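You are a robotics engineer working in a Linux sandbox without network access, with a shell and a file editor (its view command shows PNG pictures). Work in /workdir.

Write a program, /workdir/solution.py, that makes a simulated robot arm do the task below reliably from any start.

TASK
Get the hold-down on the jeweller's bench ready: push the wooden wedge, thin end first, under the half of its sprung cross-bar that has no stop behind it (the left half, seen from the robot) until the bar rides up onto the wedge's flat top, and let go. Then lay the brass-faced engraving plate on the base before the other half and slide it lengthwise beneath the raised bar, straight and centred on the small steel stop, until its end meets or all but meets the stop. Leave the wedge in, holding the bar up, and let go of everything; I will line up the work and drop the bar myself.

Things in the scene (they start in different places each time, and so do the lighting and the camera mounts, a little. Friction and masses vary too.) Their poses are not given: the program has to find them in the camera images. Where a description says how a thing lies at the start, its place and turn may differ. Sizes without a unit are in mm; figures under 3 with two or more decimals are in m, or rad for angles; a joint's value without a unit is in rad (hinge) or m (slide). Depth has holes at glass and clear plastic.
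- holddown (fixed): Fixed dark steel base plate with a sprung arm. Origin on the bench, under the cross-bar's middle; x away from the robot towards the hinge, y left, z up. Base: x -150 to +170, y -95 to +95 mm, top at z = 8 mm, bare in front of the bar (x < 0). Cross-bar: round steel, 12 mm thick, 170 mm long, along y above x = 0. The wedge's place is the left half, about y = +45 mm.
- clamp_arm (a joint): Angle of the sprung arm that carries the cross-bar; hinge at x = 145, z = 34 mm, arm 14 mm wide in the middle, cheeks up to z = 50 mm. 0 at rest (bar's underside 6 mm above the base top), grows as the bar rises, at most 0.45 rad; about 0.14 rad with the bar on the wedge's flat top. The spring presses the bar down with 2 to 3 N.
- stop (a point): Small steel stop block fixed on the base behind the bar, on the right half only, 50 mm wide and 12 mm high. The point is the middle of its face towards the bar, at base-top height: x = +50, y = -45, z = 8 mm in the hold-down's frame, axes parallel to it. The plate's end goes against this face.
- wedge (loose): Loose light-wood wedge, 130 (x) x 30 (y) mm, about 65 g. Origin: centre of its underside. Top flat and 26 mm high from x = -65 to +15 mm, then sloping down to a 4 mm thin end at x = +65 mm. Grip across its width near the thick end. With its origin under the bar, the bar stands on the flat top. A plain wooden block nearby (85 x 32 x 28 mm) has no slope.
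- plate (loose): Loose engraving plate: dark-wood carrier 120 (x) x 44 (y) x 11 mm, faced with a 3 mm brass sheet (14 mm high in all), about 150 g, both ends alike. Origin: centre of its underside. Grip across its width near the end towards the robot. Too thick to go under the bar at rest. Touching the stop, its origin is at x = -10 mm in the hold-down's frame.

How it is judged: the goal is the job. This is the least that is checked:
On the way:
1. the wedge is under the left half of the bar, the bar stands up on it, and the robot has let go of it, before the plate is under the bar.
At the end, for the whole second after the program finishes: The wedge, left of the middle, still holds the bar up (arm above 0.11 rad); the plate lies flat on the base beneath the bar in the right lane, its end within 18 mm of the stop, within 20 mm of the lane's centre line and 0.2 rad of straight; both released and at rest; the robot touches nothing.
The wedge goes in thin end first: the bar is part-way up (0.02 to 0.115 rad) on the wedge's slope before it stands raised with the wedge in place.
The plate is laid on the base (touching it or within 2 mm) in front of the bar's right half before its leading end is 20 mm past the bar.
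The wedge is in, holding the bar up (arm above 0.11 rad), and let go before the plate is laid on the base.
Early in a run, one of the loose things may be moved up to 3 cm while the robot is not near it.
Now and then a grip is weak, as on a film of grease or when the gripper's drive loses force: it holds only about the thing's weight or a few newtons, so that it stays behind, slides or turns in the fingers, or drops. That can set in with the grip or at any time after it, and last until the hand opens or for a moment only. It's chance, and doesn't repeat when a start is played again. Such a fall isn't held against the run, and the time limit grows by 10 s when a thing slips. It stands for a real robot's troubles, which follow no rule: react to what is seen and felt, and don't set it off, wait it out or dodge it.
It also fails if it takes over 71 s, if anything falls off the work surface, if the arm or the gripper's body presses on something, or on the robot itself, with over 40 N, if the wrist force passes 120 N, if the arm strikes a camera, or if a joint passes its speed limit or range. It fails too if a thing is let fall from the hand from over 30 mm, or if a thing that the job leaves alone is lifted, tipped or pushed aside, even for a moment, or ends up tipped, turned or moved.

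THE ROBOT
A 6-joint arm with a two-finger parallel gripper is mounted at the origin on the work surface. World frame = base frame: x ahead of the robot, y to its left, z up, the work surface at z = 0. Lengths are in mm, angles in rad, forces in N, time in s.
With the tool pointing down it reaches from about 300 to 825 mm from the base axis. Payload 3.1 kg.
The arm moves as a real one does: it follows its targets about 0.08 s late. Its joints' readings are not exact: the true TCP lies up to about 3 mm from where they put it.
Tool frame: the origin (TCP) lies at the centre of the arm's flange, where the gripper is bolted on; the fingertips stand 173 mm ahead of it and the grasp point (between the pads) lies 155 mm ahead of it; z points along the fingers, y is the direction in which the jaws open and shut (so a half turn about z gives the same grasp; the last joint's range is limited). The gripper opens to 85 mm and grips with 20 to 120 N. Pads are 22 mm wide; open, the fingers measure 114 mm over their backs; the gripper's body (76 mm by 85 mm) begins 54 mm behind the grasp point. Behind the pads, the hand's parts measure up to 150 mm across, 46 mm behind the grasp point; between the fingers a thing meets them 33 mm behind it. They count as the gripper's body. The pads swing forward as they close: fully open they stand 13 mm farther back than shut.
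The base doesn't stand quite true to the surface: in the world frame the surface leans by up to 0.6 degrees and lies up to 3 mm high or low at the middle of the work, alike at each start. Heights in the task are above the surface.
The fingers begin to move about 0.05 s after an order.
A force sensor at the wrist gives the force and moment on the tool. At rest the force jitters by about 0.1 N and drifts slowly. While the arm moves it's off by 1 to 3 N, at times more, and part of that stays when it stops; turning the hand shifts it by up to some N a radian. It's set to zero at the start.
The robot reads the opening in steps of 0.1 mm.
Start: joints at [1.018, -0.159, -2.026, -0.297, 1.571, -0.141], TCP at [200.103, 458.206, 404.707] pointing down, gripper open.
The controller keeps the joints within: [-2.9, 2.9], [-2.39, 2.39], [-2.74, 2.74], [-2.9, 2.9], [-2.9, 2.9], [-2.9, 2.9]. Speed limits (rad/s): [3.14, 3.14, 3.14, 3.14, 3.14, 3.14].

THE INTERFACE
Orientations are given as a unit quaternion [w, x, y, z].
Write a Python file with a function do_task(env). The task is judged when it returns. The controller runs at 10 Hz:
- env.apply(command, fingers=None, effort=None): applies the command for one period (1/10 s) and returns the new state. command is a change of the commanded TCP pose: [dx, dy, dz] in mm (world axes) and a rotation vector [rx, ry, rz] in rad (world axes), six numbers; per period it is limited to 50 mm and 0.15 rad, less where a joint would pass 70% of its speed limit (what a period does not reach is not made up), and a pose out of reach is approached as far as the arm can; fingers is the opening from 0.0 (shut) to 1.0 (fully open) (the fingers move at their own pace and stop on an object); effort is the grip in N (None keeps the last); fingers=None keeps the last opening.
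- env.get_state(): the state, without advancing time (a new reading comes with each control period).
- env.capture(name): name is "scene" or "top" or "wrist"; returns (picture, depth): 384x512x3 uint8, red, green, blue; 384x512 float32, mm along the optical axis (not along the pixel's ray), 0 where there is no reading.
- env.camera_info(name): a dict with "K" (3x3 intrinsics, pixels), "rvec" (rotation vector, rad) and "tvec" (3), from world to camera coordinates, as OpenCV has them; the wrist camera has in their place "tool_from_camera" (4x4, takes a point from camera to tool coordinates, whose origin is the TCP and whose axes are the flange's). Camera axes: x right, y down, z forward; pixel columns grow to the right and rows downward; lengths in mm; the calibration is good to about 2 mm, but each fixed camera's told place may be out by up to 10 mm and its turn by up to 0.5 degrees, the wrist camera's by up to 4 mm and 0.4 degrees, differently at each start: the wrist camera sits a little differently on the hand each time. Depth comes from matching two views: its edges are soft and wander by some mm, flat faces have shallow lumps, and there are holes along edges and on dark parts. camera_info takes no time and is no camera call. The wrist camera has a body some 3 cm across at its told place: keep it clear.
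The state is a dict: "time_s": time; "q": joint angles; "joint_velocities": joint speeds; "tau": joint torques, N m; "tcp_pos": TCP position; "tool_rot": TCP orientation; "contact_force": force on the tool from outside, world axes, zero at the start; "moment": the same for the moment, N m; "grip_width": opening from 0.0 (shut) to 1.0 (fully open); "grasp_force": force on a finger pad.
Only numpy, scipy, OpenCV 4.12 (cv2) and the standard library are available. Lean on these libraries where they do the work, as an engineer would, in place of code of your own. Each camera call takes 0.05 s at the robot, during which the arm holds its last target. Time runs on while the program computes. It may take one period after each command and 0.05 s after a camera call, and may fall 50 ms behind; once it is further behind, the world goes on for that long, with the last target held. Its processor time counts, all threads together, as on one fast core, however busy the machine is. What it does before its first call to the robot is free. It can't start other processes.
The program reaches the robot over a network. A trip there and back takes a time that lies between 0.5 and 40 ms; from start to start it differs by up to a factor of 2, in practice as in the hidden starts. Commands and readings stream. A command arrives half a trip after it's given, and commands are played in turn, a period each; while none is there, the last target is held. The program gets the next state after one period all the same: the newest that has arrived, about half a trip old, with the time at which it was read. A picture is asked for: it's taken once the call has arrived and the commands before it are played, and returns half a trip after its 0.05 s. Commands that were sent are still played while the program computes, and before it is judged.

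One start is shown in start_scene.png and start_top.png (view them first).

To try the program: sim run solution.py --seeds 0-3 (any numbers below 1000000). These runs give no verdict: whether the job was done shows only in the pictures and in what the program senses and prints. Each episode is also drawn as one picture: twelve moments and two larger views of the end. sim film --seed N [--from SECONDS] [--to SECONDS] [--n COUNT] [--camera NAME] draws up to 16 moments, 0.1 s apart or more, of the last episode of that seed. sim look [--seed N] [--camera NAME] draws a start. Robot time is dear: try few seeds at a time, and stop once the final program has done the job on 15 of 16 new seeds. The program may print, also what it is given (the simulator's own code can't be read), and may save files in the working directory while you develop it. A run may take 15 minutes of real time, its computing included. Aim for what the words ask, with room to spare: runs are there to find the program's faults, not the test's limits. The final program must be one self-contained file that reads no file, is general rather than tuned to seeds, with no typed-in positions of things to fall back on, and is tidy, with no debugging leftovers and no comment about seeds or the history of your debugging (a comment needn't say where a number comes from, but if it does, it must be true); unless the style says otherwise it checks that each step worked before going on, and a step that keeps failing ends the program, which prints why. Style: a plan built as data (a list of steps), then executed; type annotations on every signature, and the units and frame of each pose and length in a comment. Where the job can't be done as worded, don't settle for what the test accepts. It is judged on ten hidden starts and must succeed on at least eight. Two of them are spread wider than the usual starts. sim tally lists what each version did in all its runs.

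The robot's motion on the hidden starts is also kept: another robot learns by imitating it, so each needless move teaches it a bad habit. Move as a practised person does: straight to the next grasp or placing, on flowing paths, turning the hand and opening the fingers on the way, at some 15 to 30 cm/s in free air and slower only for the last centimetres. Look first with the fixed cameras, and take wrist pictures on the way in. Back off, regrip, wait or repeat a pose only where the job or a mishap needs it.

View /workdir/start_scene.png

View /workdir/start_top.png

```bash
cd /workdir; ls -la; sim --help; sim run --help; sim look --help; sim film --help; python3 -V; nproc
```

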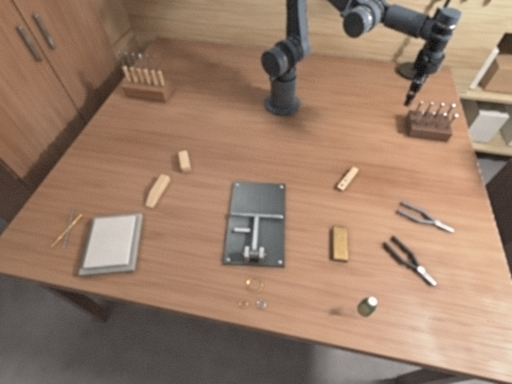

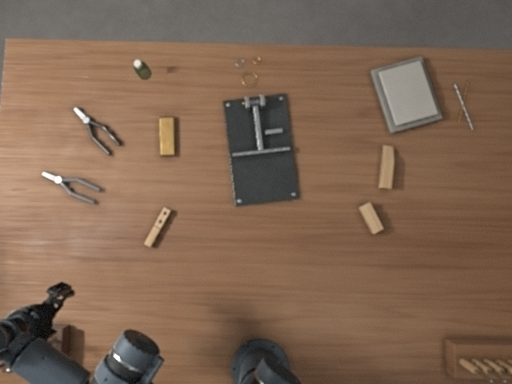

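```text
total 504
drwxr-xr-x  3 agent agent   4096 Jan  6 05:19 .
drwxr-xr-x 23 root  root    4096 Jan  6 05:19 ..
drwxr-xr-x  2 agent agent   4096 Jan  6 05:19 pics
-rw-r--r--  1 agent agent 261577 Jan  1  1970 start_scene.png
-rw-r--r--  1 agent agent 238581 Jan  1  1970 start_top.png
usage: sim [-h] {run,look,film,tally} ...

positional arguments:
  {run,look,film,tally}

options:
  -h, --help            show this help message and exit
usage: sim run [-h] [--seeds SEEDS] [--film] program

positional arguments:
  program

options:
  -h, --help     show this help message and exit
  --seeds SEEDS
  --film
usage: sim look [-h] [--seed SEED] [--camera CAMERA]

options:
  -h, --help       show this help message and exit
  --seed SEED
  --camera CAMERA
usage: sim film [-h] [--seed SEED] [--from START] [--to STOP] [--n N]
                [--camera CAMERA]

options:
  -h, --help       show this help message and exit
  --seed SEED
  --from START
  --to STOP
  --n N
  --camera CAMERA
Python 3.13.15
4
```

```bash
cd /workdir; mkdir -p data; cat > grab.py <<'E'
import numpy as np, pickle, time, os
def do_task(env):
    d={'state':env.get_state()}
    for n in ('scene','top','wrist'):
        d[n]=env.capture(n); d[n+'_info']=env.camera_info(n)
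    d['top2']=env.capture('top')
    k=len(os.listdir('/workdir/data'))
    pickle.dump(d,open(f'/workdir/data/s{k}.pkl','wb'))
    if k==0:
        print(d['state']); 
        for n in ('scene','top','wrist'): print(n,d[n+'_info'])
E
time sim run grab.py --seeds 0-0; ls data pics
```

```text
seed 0: ran (1.52 s)
  peaks (forces smoothed over 0.04 s; joint_speed as a share of its limit): {'wrist_N': 0.07, 'joint_speed': 0.0}
  printed:
    {'time_s': 0.0, 'q': array([ 1.01751644, -0.15849924, -2.03287574, -0.28943645,  1.57161377,
           -0.14102295]), 'joint_velocities': array([ 0.00160067, -0.00122515, -0.00173716, -0.0008407 , -0.00101625,
           -0.00011686]), 'tau': array([ 7.77981554e-02, -2.33001834e+01,  1.82383234e+01, -4.48263851e+00,
           -2.13974615e-04,  2.11112391e-02]), 'tcp_pos': array([199.47600928, 456.82680512, 399.47496027]), 'tool_rot': array([ 0.00263085,  0.83684324,  0.54739676, -0.00657693]), 'contact_force': array([0., 0., 0.]), 'moment': array([-7.54273278e-05, -1.06128660e-03,  6.41983301e-04]), 'grasp_force': 0.0, 'grip_width': 1.0001170960187353}
    scene {'K': array([[308.65061371,   0.        , 259.05726464],
           [  0.        , 308.65061371, 189.2086499 ],
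           [  0.        ,   0.        ,   1.        ]]), 'rvec': array([ 1.704533  ,  2.05613321, -0.65576718]), 'tvec': array([  76.66785145, -387.40319411, 1393.26368217])}
    top {'K': array([[405.20129698,   0.        , 257.16771848],
           [  0.        , 405.20129698, 183.24993072],
           [  0.        ,   0.        ,   1.        ]]), 'rvec': array([ 2.15093345, -2.17156769,  0.14773892]), 'tvec': array([   7.41966699,  535.53898166, 1126.82483597])}
    wrist {'K': array([[273.63813299,   0.        , 258.49634407],
           [  0.        , 273.63813299, 193.48610158],
           [  0.        ,   0.        ,   1.        ]]), 'tool_from_camera': array([[ 5.73434014e-04, -9.54144402e-01, -2.99346174e-01,
             7.59560999e+01],
           [ 9.99999835e-01,  5.39515382e-04,  1.95954863e-04,
            -2.10964134e+01],
           [-2.54673703e-05, -2.99346237e-01,  9.54144554e-01,
             3.14468835e+01],
           [ 0.00000000e+00,  0.00000000e+00,  0.00000000e+00,
             1.00000000e+00]])}
1 run
data:
s0.pkl

pics:

real	0m3.516s
user	0m0.026s
sys	0m0.009s
```

```bash
cd /workdir; sim run grab.py --seeds 1-11 | grep seed; ls data pics; cat > view.py <<'E'
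import pickle,cv2,numpy as np
ims=[]
for k in range(12):
    d=pickle.load(open(f'data/s{k}.pkl','rb')); ims.append(d['top'][0][:,:,::-1])
cv2.imwrite('pics/tops.png',np.vstack([np.hstack(ims[i:i+3]) for i in range(0,12,3)]))
E
python3 view.py
```

View /workdir/pics/tops.png

```text
seed 1: ran (1.52 s)
seed 2: ran (1.53 s)
seed 3: ran (1.52 s)
seed 4: ran (1.53 s)
seed 5: ran (1.52 s)
seed 6: ran (1.52 s)
seed 7: ran (1.52 s)
seed 8: ran (1.53 s)
seed 9: ran (1.52 s)
seed 10: ran (1.52 s)
seed 11: ran (1.52 s)
data:
s0.pkl
s1.pkl
s10.pkl
s11.pkl
s2.pkl
s3.pkl
s4.pkl
s5.pkl
s6.pkl
s7.pkl
s8.pkl
s9.pkl

pics:
```

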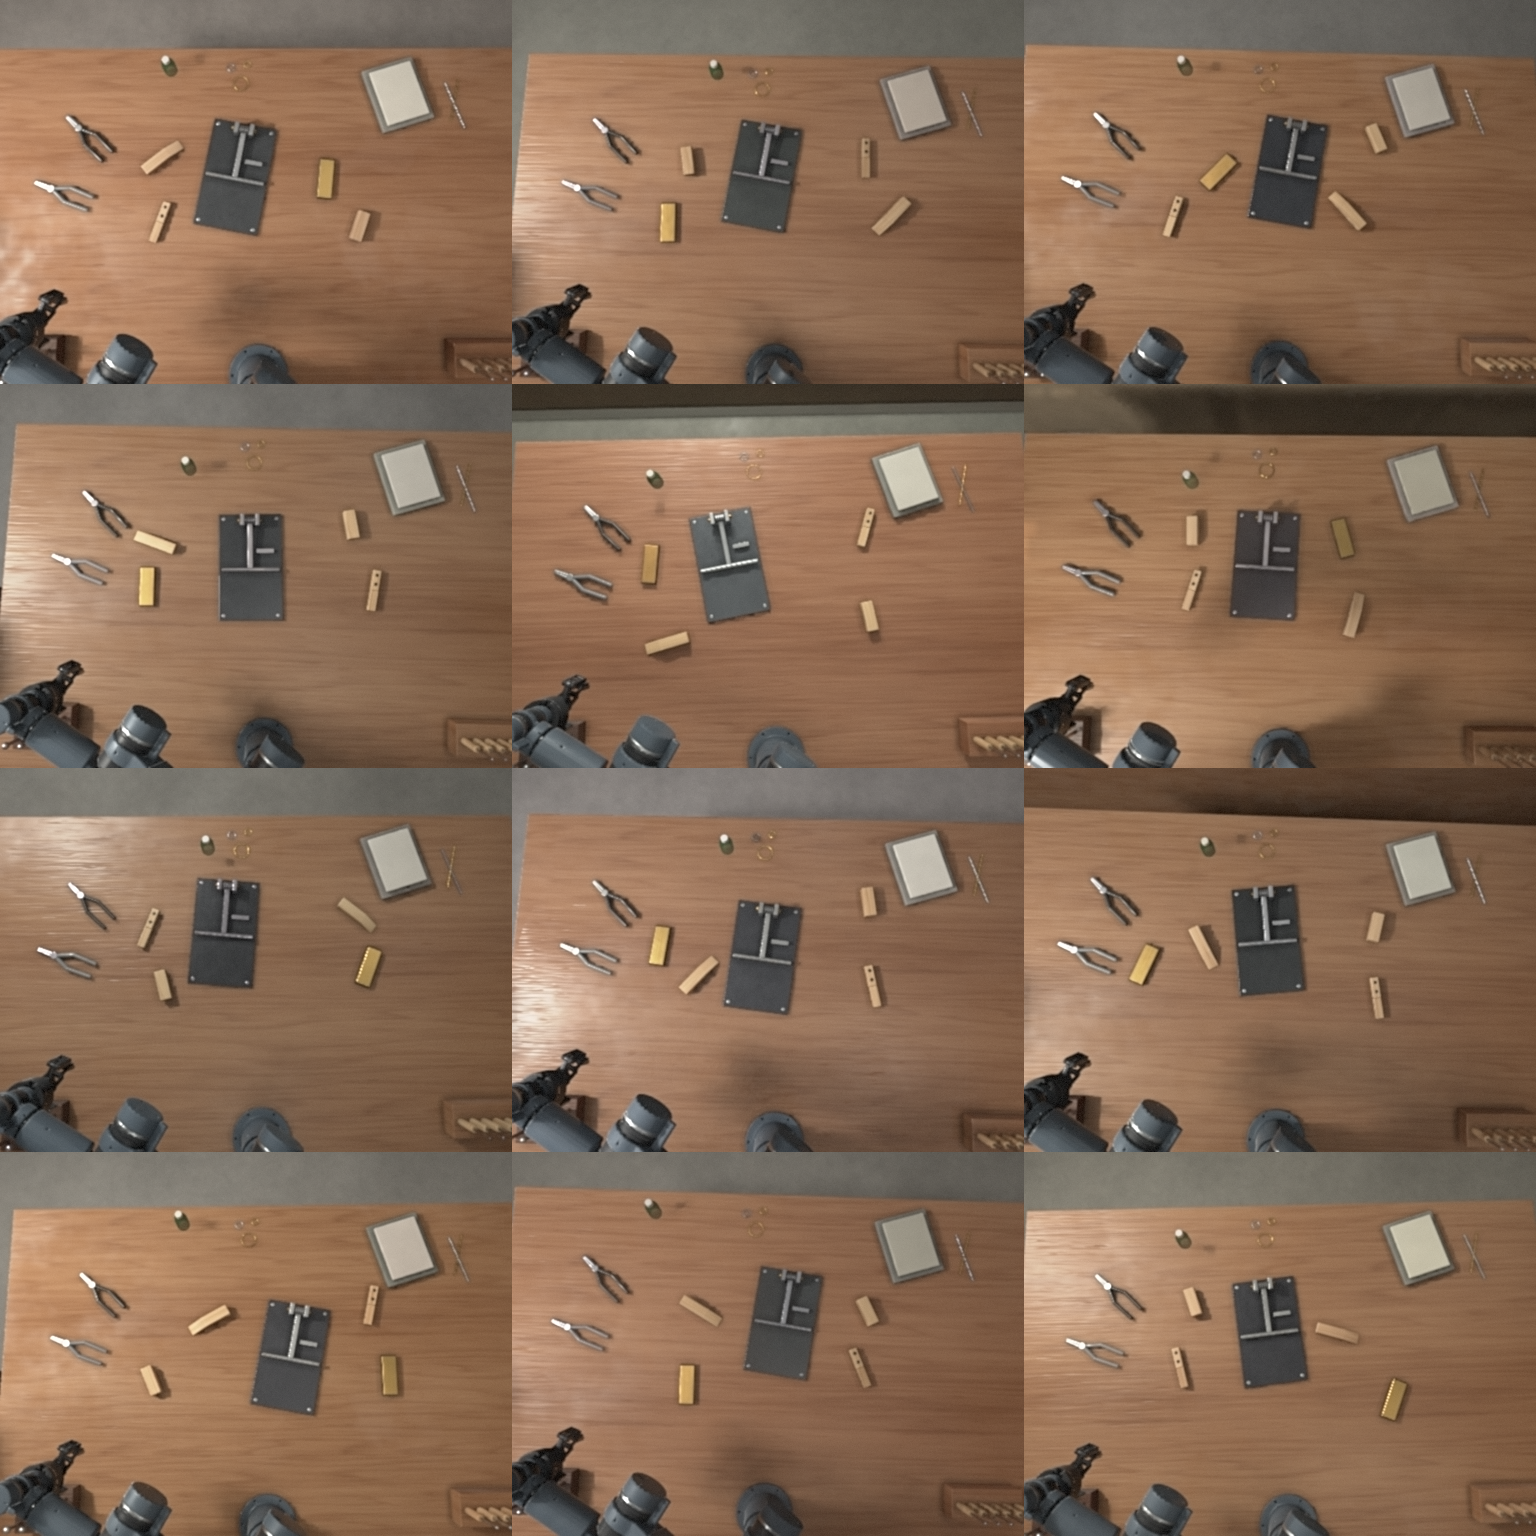

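```bash
cd /workdir; cat > view2.py <<'E'
import pickle,cv2,numpy as np
def cloud(depth,info):
    K=info['K'];R=cv2.Rodrigues(info['rvec'])[0];t=info['tvec']
    v,u=np.indices(depth.shape)
    p=np.stack([(u-K[0,2])/K[0,0]*depth,(v-K[1,2])/K[1,1]*depth,depth],-1)
    return (p-t)@R
rows=[]
for k in (0,4,6):
    d=pickle.load(open(f'data/s{k}.pkl','rb')); r=[]
    for n in ('top','scene'):
        im,dep=d[n]; P=cloud(dep,d[n+'_info'])
        m=(dep>0)&(abs(P[...,2])<25)&(P[...,0]>200)&(P[...,0]<850)&(abs(P[...,1])<550)
        for i in range(5):
            A=np.c_[P[m][:,:2],np.ones(m.sum())];c=np.linalg.lstsq(A,P[m][:,2],rcond=None)[0]
            h=P[...,2]-P[...,0]*c[0]-P[...,1]*c[1]-c[2]; m&=abs(h)<max(3,15-4*i)
        print(k,n,c,h[m].std(), -cv2.Rodrigues(d[n+'_info']['rvec'])[0].T@d[n+'_info']['tvec'])
        c=cv2.applyColorMap(np.clip((h+8)*6,0,255).astype(np.uint8),cv2.COLORMAP_TURBO);c[dep==0]=0
        c=c[60:300,90:430] if n=='top' else c[100:340,90:430]
        r.append(cv2.resize(c,None,fx=2.4,fy=2.4,interpolation=cv2.INTER_NEAREST))
    rows.append(np.hstack(r))
cv2.imwrite('pics/h.png',np.vstack(rows))
d=pickle.load(open(f'data/s0.pkl','rb'))
dep=d['wrist'][1]; c=cv2.applyColorMap(np.clip(dep/2,0,255).astype(np.uint8),cv2.COLORMAP_TURBO);c[dep==0]=0
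cv2.imwrite('pics/w.png',np.hstack([d['wrist'][0][:,:,::-1],c]))
print((d['top'][1]-d['top2'][1])[150:250,300:400].std(), np.median(abs(d['top'][1]-d['top2'][1])))
E
python3 view2.py
```

View /workdir/pics/h.png

View /workdir/pics/w.png

```text
0 top [-8.01867001e-04 -6.60396736e-03  5.14685569e+00] 1.5440054406194652 [ 389.88227783   15.27246423 1185.05266742]
0 scene [-5.29166617e-03 -2.07606662e-03  1.03528720e+01] 1.4258713670053411 [1118.11129152  131.78059282  910.82594245]
4 top [-1.78596984e-03 -2.85126231e-04 -4.77734038e+00] 1.5494996552927913 [ 367.42573671   27.50424377 1202.8299967 ]
4 scene [ 1.95334510e-03 -3.57975864e-03 -7.51538720e+00] 1.417129380923188 [1122.6432356   111.18255006  868.79238614]
6 top [-8.12455550e-05 -7.84888136e-03 -4.37499843e+00] 1.547338805838985 [ 379.45779283   37.96185559 1193.23312396]
6 scene [-0.0029712  -0.01157099  2.74304672] 1.4306129927062332 [1126.35475512  121.9724042   895.11862078]
96.21483 2.4172363
```

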